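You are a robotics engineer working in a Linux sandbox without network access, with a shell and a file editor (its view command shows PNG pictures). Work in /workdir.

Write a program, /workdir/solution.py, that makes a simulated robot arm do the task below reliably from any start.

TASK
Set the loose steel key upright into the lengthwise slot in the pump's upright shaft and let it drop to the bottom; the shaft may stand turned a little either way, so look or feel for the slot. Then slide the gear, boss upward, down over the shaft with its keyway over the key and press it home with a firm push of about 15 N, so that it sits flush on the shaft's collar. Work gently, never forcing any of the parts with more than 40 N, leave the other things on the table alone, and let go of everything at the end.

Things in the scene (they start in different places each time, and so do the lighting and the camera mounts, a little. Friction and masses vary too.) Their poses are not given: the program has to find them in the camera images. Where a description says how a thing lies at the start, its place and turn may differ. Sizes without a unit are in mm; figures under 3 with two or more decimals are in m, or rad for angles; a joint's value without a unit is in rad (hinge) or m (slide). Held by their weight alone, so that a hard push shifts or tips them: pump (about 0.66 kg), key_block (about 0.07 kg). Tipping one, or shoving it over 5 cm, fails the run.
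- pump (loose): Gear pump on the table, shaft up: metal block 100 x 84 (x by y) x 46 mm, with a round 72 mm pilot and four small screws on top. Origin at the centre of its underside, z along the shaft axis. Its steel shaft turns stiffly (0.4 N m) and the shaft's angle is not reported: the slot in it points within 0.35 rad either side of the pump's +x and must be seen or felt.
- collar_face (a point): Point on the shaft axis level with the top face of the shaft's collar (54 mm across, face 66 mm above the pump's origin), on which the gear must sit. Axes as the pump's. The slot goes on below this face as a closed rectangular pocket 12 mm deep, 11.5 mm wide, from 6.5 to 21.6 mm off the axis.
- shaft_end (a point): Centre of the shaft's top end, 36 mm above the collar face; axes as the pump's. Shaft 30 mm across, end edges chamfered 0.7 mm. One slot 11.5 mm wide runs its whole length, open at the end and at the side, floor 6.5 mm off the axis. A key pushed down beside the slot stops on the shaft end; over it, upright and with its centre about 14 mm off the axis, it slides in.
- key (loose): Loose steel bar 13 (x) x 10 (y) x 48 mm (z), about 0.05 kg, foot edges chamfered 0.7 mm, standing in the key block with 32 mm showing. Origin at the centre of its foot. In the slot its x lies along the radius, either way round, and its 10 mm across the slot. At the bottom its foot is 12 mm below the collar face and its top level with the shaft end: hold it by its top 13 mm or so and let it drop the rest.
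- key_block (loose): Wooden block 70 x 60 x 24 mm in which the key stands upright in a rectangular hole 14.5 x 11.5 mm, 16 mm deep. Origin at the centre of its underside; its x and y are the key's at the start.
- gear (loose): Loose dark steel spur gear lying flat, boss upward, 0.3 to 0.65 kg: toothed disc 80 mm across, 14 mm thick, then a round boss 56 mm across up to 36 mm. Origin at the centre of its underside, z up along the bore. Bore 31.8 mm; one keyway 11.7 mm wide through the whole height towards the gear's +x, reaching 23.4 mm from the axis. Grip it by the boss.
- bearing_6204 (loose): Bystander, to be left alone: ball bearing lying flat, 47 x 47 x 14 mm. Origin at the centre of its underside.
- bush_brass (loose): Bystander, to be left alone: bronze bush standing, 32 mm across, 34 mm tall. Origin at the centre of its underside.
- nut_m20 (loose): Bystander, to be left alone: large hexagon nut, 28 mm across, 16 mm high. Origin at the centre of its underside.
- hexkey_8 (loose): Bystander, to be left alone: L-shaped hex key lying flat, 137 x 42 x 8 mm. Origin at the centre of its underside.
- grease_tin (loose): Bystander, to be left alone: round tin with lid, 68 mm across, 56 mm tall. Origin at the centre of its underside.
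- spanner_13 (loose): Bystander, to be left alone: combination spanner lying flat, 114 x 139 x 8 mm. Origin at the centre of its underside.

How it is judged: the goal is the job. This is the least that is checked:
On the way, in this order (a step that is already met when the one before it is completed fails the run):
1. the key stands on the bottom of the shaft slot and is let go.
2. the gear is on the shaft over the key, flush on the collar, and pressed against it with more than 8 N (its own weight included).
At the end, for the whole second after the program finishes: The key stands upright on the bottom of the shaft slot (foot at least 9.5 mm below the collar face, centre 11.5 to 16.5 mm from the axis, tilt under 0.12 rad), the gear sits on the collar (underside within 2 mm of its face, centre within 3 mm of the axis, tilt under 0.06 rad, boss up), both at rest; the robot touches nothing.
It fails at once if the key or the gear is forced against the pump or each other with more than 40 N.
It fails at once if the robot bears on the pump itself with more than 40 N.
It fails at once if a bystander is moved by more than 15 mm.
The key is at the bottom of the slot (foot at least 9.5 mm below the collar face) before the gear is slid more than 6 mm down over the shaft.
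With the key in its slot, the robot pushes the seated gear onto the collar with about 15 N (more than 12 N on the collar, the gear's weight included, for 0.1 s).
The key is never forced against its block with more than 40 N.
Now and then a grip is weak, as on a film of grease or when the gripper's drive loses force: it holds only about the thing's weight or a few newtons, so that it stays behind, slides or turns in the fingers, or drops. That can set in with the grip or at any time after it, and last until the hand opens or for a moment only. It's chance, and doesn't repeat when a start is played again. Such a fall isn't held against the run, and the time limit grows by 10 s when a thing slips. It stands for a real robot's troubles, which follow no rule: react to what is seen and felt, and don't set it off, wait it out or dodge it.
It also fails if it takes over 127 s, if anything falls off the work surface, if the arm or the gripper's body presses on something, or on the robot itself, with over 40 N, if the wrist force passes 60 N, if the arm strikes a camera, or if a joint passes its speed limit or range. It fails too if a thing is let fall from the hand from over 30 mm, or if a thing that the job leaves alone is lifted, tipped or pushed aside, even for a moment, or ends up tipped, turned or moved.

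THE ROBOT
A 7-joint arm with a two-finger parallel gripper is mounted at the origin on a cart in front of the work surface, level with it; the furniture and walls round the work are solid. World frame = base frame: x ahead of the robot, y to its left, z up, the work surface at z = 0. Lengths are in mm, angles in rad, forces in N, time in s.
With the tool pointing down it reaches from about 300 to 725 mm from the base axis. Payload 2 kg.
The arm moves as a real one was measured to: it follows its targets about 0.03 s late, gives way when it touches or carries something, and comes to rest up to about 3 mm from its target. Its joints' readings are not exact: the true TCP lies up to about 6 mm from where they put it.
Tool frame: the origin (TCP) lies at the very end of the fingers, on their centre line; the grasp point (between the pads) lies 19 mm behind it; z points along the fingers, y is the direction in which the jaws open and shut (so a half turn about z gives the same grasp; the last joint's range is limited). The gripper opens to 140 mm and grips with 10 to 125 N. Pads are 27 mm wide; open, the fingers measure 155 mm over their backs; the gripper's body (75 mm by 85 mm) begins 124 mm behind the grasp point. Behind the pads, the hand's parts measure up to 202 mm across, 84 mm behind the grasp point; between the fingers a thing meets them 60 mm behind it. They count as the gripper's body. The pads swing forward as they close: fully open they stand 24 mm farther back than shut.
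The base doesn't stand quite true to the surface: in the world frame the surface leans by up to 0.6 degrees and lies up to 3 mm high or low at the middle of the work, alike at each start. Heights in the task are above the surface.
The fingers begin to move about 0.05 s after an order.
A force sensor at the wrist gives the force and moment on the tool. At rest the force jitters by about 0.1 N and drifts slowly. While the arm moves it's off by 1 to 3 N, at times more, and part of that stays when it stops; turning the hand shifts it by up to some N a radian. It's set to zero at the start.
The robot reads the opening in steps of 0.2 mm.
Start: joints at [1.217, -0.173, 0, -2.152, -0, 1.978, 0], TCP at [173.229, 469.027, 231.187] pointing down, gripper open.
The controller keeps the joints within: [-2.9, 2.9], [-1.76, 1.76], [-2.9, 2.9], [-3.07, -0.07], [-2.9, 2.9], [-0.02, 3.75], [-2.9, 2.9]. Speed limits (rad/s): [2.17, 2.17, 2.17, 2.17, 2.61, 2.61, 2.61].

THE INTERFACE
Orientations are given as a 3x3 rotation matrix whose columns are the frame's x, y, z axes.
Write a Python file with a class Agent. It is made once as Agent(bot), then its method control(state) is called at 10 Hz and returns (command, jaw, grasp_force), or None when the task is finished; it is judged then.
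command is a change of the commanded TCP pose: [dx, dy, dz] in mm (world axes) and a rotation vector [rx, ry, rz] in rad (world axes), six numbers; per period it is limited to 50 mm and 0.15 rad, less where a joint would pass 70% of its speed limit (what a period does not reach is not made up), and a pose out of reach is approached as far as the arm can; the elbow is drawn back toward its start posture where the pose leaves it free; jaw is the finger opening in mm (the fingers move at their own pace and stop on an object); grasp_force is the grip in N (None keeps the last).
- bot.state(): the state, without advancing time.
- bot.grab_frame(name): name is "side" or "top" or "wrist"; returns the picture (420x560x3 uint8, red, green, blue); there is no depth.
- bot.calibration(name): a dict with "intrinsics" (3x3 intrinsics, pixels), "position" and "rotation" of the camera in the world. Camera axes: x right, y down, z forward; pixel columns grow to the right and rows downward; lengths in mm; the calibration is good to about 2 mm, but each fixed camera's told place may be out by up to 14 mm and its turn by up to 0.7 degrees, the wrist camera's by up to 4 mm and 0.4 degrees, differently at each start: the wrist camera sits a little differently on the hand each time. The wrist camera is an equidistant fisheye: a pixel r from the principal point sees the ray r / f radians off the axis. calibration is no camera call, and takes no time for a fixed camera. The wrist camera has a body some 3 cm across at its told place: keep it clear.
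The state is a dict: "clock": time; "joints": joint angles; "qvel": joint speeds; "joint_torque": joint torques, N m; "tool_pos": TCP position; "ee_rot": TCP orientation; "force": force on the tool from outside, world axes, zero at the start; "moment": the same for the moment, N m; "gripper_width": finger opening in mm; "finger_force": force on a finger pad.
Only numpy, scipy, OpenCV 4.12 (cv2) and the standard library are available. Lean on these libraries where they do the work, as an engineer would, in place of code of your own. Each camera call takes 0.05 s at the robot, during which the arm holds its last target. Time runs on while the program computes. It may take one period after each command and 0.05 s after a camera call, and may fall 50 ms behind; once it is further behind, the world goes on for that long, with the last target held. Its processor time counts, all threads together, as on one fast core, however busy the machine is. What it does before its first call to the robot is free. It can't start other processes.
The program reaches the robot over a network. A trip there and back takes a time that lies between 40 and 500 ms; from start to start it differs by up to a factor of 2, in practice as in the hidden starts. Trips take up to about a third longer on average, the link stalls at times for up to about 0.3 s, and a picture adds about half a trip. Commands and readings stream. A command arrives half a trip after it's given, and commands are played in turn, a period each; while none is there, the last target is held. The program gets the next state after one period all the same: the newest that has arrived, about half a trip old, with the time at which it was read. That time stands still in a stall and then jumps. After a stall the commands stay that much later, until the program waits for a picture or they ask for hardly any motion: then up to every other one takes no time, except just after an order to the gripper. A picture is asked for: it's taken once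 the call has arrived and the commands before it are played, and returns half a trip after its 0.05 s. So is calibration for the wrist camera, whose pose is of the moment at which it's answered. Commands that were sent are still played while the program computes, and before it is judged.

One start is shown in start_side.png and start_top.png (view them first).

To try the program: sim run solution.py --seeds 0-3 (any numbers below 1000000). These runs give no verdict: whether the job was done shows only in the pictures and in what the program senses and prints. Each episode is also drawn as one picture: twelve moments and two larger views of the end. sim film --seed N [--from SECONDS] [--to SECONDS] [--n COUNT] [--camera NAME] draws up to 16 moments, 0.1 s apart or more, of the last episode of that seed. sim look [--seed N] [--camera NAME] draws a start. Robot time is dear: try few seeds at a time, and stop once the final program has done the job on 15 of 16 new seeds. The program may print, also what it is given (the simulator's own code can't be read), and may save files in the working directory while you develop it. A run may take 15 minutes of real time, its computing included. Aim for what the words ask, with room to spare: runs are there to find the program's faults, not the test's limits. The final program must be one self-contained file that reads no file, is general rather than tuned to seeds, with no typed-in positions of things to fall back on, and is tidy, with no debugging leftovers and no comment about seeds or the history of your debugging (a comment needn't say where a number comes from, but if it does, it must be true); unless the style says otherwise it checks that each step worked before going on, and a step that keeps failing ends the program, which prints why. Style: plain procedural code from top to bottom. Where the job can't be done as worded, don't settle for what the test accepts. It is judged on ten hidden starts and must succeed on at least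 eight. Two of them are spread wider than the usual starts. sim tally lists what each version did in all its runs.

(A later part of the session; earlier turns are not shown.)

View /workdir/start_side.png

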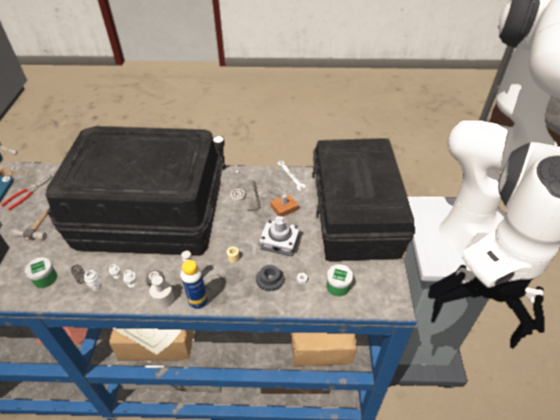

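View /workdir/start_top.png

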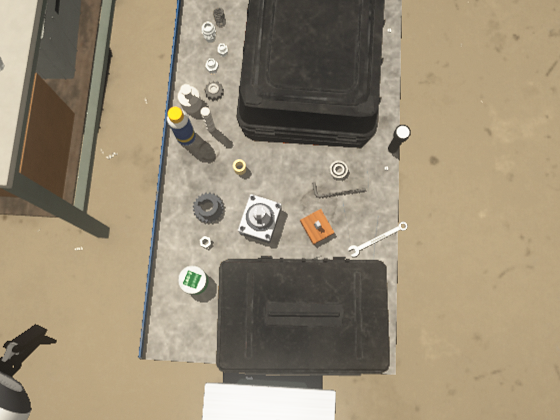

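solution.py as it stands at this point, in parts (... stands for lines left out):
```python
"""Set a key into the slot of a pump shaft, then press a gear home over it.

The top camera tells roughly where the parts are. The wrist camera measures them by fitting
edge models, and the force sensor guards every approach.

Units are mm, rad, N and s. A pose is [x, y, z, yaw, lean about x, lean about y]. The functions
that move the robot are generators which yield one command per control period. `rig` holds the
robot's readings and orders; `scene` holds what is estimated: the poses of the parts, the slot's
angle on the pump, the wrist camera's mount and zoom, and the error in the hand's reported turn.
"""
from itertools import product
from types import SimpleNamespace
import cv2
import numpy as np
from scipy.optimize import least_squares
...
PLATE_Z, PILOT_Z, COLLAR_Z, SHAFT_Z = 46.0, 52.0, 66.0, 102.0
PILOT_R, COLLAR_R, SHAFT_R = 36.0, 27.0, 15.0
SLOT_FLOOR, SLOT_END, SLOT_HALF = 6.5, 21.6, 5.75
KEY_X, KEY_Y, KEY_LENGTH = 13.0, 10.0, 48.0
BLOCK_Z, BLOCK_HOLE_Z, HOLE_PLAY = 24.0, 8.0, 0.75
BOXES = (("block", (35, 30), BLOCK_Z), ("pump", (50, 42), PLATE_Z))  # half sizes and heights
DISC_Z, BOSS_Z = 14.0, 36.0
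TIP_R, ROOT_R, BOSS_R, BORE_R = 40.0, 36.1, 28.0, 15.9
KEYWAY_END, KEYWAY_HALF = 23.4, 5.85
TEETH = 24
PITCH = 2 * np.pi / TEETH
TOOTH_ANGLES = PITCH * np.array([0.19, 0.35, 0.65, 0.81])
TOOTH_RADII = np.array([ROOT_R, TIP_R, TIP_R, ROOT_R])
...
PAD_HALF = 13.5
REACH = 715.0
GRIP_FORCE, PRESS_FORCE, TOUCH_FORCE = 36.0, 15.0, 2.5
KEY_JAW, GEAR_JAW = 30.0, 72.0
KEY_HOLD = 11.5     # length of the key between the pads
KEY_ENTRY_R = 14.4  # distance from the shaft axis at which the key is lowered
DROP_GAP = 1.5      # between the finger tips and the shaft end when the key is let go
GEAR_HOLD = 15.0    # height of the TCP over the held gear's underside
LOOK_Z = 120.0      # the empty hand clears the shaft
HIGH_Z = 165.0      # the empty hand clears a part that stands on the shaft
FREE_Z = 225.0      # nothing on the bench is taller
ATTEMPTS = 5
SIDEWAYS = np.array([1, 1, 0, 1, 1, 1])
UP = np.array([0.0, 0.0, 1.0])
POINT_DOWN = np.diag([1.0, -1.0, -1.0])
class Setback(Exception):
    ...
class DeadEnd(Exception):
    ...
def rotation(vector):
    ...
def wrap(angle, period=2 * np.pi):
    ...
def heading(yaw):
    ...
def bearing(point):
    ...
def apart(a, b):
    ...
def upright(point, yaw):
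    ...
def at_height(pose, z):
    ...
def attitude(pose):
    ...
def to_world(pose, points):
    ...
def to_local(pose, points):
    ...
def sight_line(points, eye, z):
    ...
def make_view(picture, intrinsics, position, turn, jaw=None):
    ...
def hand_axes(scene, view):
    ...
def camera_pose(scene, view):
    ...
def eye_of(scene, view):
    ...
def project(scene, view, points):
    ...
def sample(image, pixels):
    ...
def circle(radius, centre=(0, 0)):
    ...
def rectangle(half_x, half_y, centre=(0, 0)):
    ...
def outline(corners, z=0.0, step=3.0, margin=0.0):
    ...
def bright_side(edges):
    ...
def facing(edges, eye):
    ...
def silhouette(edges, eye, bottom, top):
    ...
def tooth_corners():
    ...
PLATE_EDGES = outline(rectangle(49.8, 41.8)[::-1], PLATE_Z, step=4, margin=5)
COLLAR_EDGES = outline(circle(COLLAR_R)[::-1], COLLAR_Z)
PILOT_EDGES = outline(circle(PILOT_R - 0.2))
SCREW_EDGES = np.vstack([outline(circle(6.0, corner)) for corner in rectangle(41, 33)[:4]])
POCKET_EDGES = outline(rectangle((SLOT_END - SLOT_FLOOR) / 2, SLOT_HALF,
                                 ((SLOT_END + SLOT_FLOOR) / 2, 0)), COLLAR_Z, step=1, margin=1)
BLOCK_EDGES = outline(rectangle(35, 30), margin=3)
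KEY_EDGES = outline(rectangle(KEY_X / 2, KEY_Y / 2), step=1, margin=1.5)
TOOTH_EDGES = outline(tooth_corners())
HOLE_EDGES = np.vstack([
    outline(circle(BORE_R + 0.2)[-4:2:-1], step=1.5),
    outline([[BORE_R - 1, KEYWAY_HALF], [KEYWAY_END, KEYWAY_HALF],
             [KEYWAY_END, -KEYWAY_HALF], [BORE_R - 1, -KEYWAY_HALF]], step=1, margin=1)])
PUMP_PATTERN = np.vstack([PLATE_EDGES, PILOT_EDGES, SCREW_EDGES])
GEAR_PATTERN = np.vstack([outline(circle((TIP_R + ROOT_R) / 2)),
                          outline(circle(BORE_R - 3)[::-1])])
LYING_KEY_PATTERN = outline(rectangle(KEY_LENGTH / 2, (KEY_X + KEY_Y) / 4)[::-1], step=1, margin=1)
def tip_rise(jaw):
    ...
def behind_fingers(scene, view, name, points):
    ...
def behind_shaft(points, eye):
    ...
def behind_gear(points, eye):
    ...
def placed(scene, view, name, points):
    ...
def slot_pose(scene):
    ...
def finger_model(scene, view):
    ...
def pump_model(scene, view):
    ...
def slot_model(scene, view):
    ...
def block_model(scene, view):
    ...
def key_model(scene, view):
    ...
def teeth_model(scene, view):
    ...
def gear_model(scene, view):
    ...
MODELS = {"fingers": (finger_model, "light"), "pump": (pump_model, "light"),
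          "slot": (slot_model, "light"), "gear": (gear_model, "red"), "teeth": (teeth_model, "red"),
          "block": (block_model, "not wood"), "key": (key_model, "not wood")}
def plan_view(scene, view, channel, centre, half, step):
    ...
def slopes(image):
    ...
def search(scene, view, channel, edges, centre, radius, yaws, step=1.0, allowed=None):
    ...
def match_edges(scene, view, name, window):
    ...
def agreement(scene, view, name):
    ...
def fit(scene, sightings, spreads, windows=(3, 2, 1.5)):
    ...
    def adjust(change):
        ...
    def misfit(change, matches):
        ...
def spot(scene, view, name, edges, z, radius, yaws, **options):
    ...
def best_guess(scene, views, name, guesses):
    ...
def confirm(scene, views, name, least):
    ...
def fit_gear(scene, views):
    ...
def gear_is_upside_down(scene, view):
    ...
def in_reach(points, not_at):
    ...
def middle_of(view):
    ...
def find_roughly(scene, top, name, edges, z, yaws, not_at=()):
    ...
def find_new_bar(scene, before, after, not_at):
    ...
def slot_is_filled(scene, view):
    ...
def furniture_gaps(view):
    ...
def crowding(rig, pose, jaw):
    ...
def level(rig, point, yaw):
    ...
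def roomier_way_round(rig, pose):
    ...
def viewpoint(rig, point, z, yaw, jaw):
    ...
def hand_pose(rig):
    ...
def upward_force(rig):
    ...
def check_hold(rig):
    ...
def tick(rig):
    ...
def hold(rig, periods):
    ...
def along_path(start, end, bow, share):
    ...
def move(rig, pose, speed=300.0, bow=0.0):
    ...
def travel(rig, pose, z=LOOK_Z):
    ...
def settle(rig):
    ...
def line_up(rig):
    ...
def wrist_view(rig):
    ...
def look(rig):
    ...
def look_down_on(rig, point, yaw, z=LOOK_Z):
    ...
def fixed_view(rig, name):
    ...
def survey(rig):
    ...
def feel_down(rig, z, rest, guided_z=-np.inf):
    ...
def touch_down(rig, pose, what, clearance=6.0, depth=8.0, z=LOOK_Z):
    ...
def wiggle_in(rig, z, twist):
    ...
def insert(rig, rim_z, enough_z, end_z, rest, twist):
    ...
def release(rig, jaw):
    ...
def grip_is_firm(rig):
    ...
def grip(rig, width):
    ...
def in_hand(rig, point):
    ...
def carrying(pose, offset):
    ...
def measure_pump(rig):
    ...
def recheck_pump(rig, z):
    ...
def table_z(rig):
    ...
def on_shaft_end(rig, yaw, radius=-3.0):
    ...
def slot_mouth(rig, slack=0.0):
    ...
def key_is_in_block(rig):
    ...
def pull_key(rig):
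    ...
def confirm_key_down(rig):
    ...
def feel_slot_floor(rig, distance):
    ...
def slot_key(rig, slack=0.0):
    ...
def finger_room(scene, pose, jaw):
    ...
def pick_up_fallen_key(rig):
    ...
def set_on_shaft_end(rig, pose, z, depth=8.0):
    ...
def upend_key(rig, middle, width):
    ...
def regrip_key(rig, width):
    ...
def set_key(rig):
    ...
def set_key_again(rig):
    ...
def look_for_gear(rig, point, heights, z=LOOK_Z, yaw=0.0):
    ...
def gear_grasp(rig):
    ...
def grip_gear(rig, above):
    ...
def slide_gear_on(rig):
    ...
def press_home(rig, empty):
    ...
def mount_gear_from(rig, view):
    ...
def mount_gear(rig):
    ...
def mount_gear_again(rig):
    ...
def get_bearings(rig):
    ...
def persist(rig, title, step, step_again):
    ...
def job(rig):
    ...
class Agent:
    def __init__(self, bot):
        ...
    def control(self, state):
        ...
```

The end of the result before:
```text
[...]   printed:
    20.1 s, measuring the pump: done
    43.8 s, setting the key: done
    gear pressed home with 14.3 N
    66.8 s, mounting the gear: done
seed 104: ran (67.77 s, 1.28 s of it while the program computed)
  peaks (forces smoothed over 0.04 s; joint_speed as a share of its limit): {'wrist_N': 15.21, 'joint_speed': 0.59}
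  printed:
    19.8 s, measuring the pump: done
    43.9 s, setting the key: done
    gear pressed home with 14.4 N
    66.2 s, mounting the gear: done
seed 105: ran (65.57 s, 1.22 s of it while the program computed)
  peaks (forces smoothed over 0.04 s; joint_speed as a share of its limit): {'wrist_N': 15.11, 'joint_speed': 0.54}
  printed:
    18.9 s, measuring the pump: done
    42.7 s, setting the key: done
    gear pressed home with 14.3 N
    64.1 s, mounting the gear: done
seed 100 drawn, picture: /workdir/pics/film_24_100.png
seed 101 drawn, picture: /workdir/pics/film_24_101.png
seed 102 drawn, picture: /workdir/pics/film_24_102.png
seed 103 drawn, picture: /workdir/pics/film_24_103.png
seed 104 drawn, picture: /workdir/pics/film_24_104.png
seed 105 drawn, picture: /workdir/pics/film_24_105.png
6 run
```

```bash
cd /workdir; sim run solution.py --seeds 106-110 | grep -v drawn; sim run solution.py --seeds 111-115 | grep -v drawn; python3 - <<'E'
import cv2,glob,numpy as np
T=[]
for s in range(100,116):
    im=cv2.imread(glob.glob(f'pics/film_*_{s}.png')[0]);t=cv2.resize(im[675:,:600],(480,360),interpolation=cv2.INTER_AREA);cv2.putText(t,str(s),(5,350),0,.8,(0,255,255),2);T.append(t)
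cv2.imwrite('m.png',np.vstack([np.hstack(T[k:k+4]) for k in range(0,16,4)]))
E
```

View /workdir/m.png

```text
seed 106: ran (63.23 s, 1.32 s of it while the program computed)
  peaks (forces smoothed over 0.04 s; joint_speed as a share of its limit): {'wrist_N': 15.21, 'joint_speed': 0.47}
  printed:
    17.1 s, measuring the pump: done
    39.9 s, setting the key: done
    gear pressed home with 14.2 N
    61.8 s, mounting the gear: done
seed 107: ran (64.26 s, 1.3 s of it while the program computed)
  peaks (forces smoothed over 0.04 s; joint_speed as a share of its limit): {'wrist_N': 15.17, 'joint_speed': 0.63}
  printed:
    17.9 s, measuring the pump: done
    39.7 s, setting the key: done
    gear pressed home with 14.4 N
    62.8 s, mounting the gear: done
seed 108: ran (63.46 s, 1.36 s of it while the program computed)
  peaks (forces smoothed over 0.04 s; joint_speed as a share of its limit): {'wrist_N': 16.3, 'joint_speed': 0.53}
  printed:
    18.2 s, measuring the pump: done
    40.2 s, setting the key: done
    gear pressed home with 14.6 N
    61.9 s, mounting the gear: done
seed 109: ran (68.38 s, 1.38 s of it while the program computed)
  peaks (forces smoothed over 0.04 s; joint_speed as a share of its limit): {'wrist_N': 15.61, 'joint_speed': 0.47}
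  printed:
    20.2 s, measuring the pump: done
    44.4 s, setting the key: done
    gear pressed home with 14.6 N
    66.8 s, mounting the gear: done
seed 110: ran (66.72 s, 1.36 s of it while the program computed)
  peaks (forces smoothed over 0.04 s; joint_speed as a share of its limit): {'wrist_N': 15.86, 'joint_speed': 0.5}
  printed:
    20.0 s, measuring the pump: done
    42.2 s, setting the key: done
    gear pressed home with 14.5 N
    65.2 s, mounting the gear: done
5 run
seed 111: ran (65.65 s, 1.25 s of it while the program computed)
  peaks (forces smoothed over 0.04 s; joint_speed as a share of its limit): {'wrist_N': 14.68, 'joint_speed': 0.55}
  printed:
    19.3 s, measuring the pump: done
    42.2 s, setting the key: done
    gear pressed home with 14.2 N
    64.2 s, mounting the gear: done
seed 112: ran (68.89 s, 1.33 s of it while the program computed)
  peaks (forces smoothed over 0.04 s; joint_speed as a share of its limit): {'wrist_N': 15.15, 'joint_speed': 0.6}
  printed:
    20.7 s, measuring the pump: done
    45.1 s, setting the key: done
    gear pressed home with 14.4 N
    67.4 s, mounting the gear: done
seed 113: ran (60.88 s, 1.3 s of it while the program computed)
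  peaks (forces smoothed over 0.04 s; joint_speed as a share of its limit): {'wrist_N': 14.99, 'joint_speed': 0.6}
  printed:
    16.9 s, measuring the pump: done
    38.0 s, setting the key: done
    gear pressed home with 14.2 N
    59.4 s, mounting the gear: done
seed 114: ran (61.22 s, 1.33 s of it while the program computed)
  peaks (forces smoothed over 0.04 s; joint_speed as a share of its limit): {'wrist_N': 15.08, 'joint_speed': 0.53}
  printed:
    17.1 s, measuring the pump: done
    39.0 s, setting the key: done
    gear pressed home with 14.5 N
    59.7 s, mounting the gear: done
seed 115: ran (73.03 s, 1.38 s of it while the program computed)
  peaks (forces smoothed over 0.04 s; joint_speed as a share of its limit): {'wrist_N': 15.46, 'joint_speed': 0.55}
  printed:
    17.6 s, measuring the pump: done
    27.9 s, setting the key: the grip has gone weak
    49.3 s, setting the key: done
    gear pressed home with 14.4 N
    71.5 s, mounting the gear: done
5 run
```

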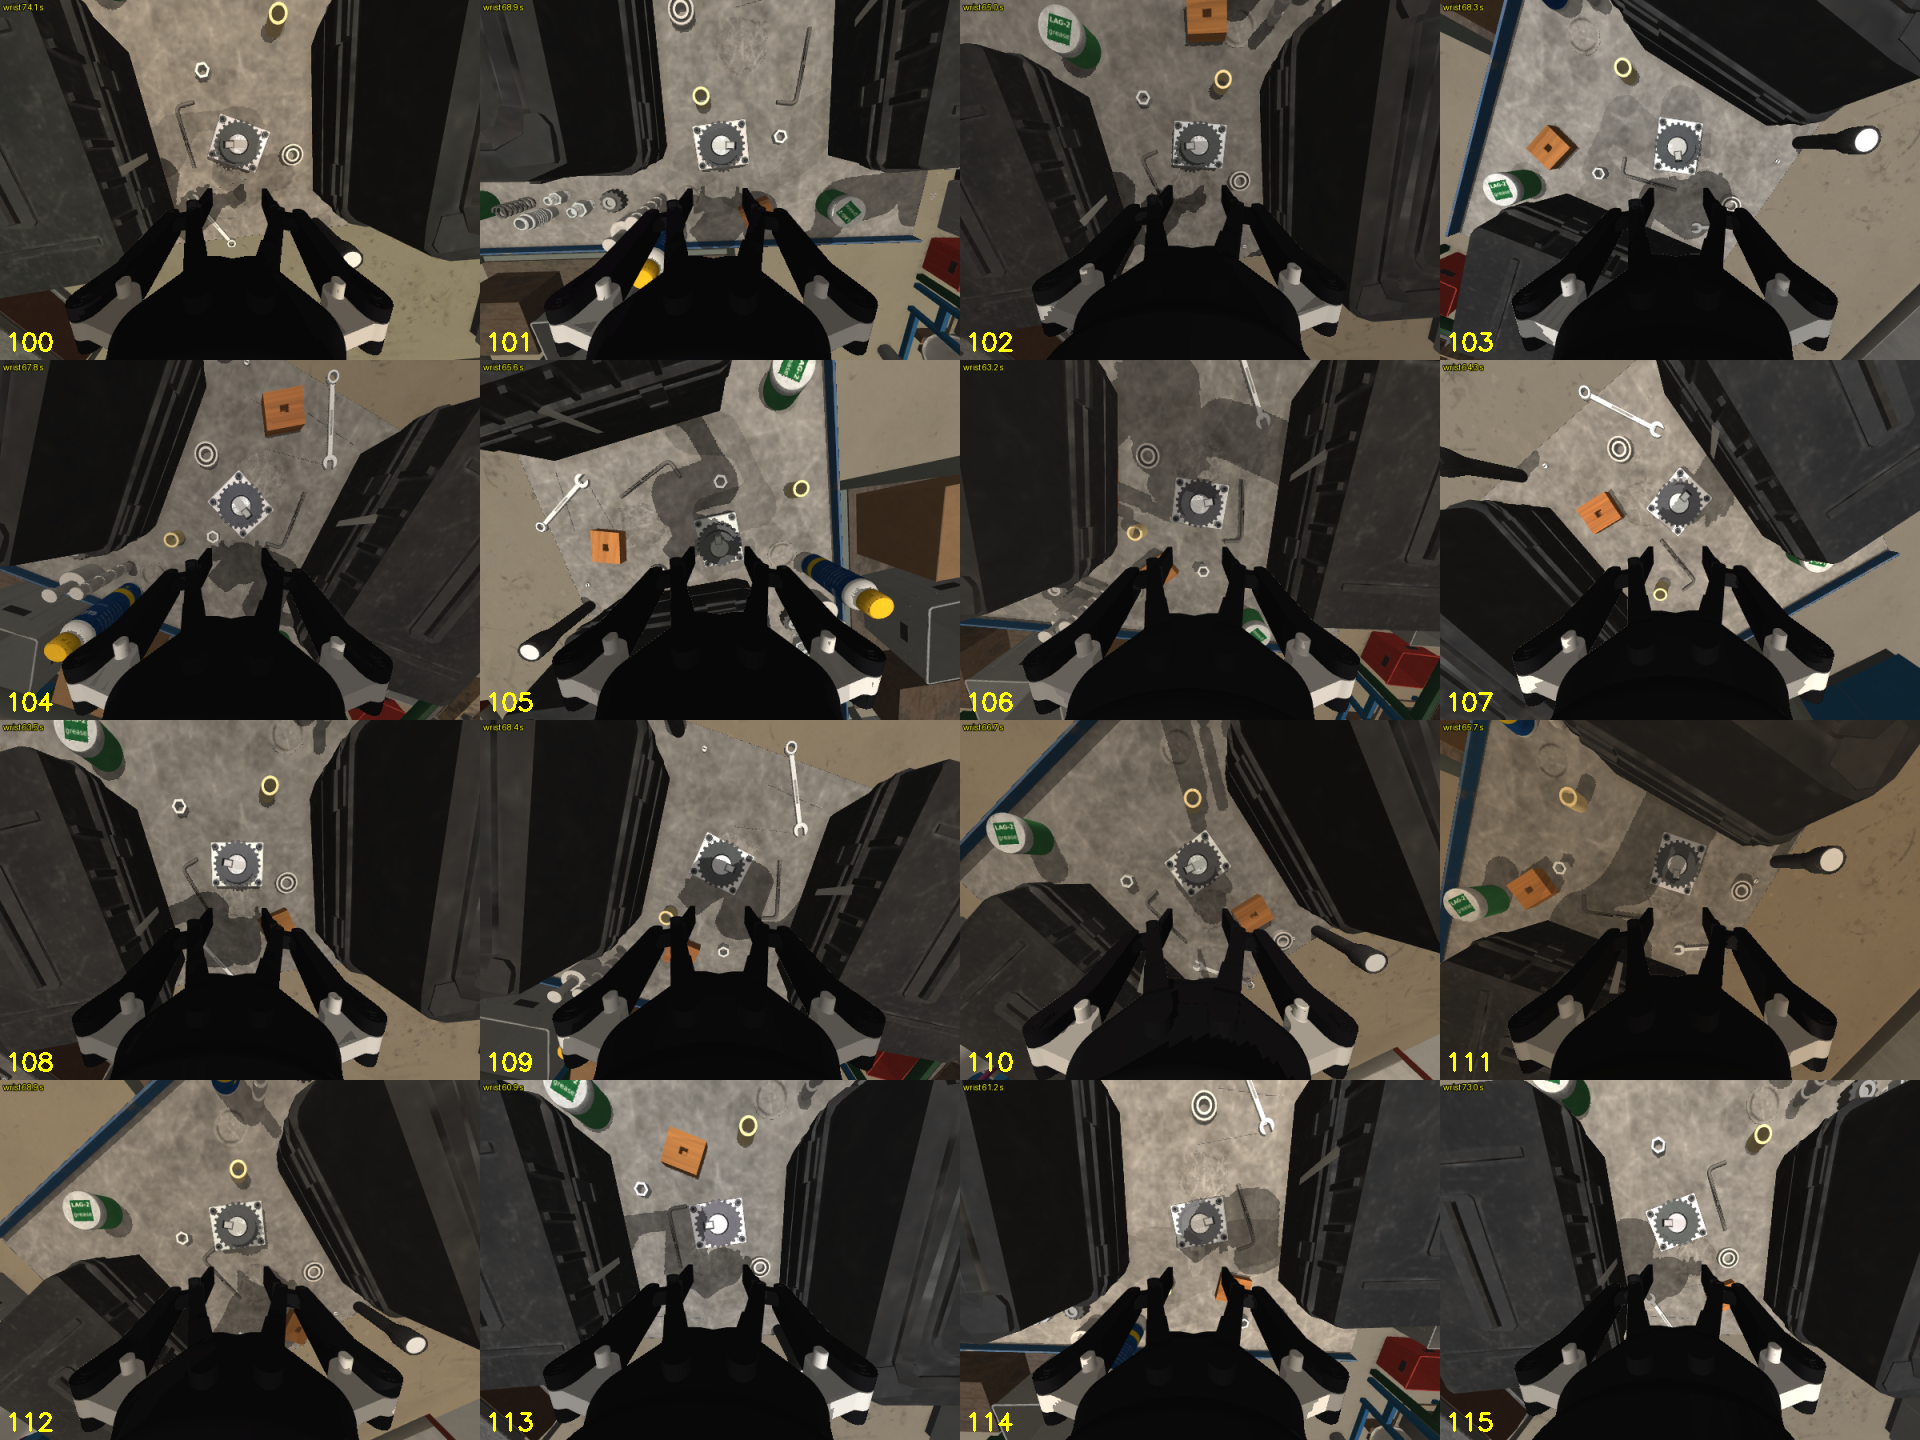

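```bash
cd /workdir; cp solution.py d/validated.py; sed -i 's/^edge models, and the force sensor guards every approach\.$/edge models, and the force sensor finds heights and guards the insertions./' solution.py; diff d/validated.py solution.py; python3 -c "import solution"; sim tally
```

```text
4c4
< edge models, and the force sensor guards every approach.
---
> edge models, and the force sensor finds heights and guards the insertions.
versions 1-2: 2 runs
version 3, dev.py: 1 runs, on seeds 0; peak wrist force 6 N, highest fall 0 mm, largest shift of a thing to be left alone 0 mm
version 4, dev.py: 2 runs, on seeds 0-1; peak wrist force 15 N, highest fall 9 mm, largest shift of a thing to be left alone 0 mm
version 5, dev.py: 4 runs, on seeds 2-5; peak wrist force 15 N, highest fall 6 mm, largest shift of a thing to be left alone 0 mm
version 6, dev.py: 1 runs, on seeds 6; peak wrist force 6 N, highest fall 51 mm, largest shift of a thing to be left alone 0 mm
version 7, dev.py: 1 runs, on seeds 7; peak wrist force 19 N, highest fall 16 mm, largest shift of a thing to be left alone 0 mm
version 8, dev.py: 1 runs, on seeds 8; peak wrist force 17 N, highest fall 37 mm, largest shift of a thing to be left alone 0 mm
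version 9, dev.py: 1 runs, on seeds 9; peak wrist force 14 N, highest fall 34 mm, largest shift of a thing to be left alone 0 mm
version 10, dev.py: 1 runs, on seeds 7; peak wrist force 15 N, highest fall 3 mm, largest shift of a thing to be left alone 0 mm
version 11, dev.py: 1 runs, on seeds 12; peak wrist force 15 N, highest fall 6 mm, largest shift of a thing to be left alone 0 mm
version 12, dev.py: 2 runs, on seeds 15,25; peak wrist force 19 N, highest fall 92 mm, largest shift of a thing to be left alone 2 mm
version 13, dev.py: 1 runs, on seeds 25; peak wrist force 14 N, highest fall 88 mm, largest shift of a thing to be left alone 0 mm
version 14, solution.py: 16 runs, on seeds 100-115; peak wrist force 16 N, highest fall 7 mm, largest shift of a thing to be left alone 0 mm
The program as it stands hasn't run.
```

```bash
cd /workdir; sim run solution.py --seeds 116; sim tally | tail -2; cp pics/film_*_116.png m.png
```

View /workdir/m.png

```text
seed 116: ran (64.82 s, 1.38 s of it while the program computed)
  peaks (forces smoothed over 0.04 s; joint_speed as a share of its limit): {'wrist_N': 14.93, 'joint_speed': 0.62}
  printed:
    18.3 s, measuring the pump: done
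    41.8 s, setting the key: done
    gear pressed home with 14.3 N
    63.3 s, mounting the gear: done
seed 116 drawn, picture: /workdir/pics/film_35_116.png
1 run
version 14, solution.py: 16 runs, on seeds 100-115; peak wrist force 16 N, highest fall 7 mm, largest shift of a thing to be left alone 0 mm
version 15, solution.py as it stands: 1 runs, on seeds 116; peak wrist force 15 N, highest fall 6 mm, largest shift of a thing to be left alone 0 mm
```

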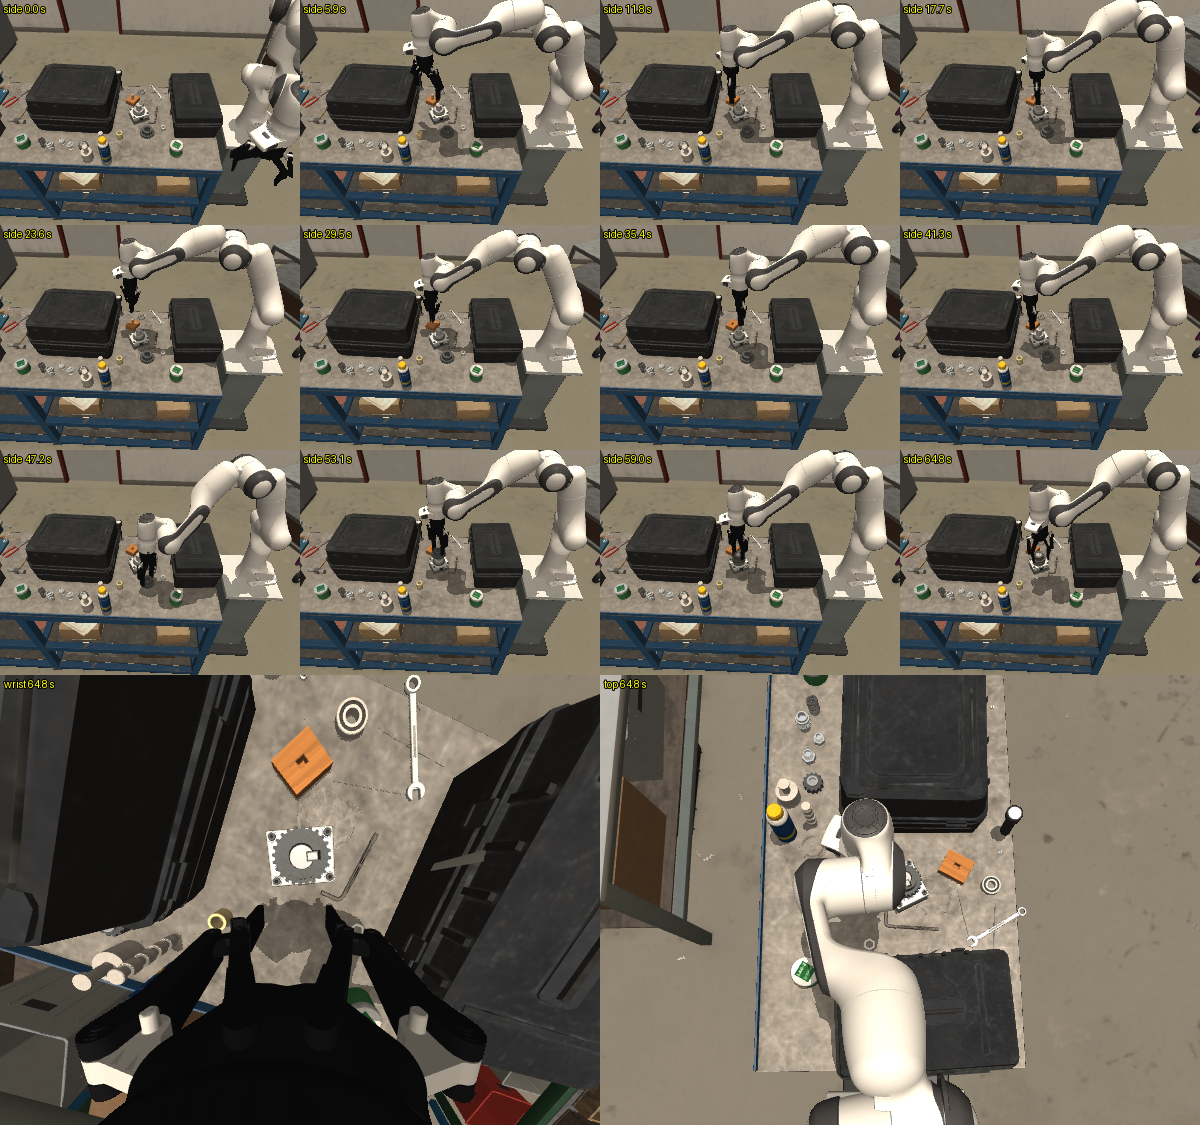

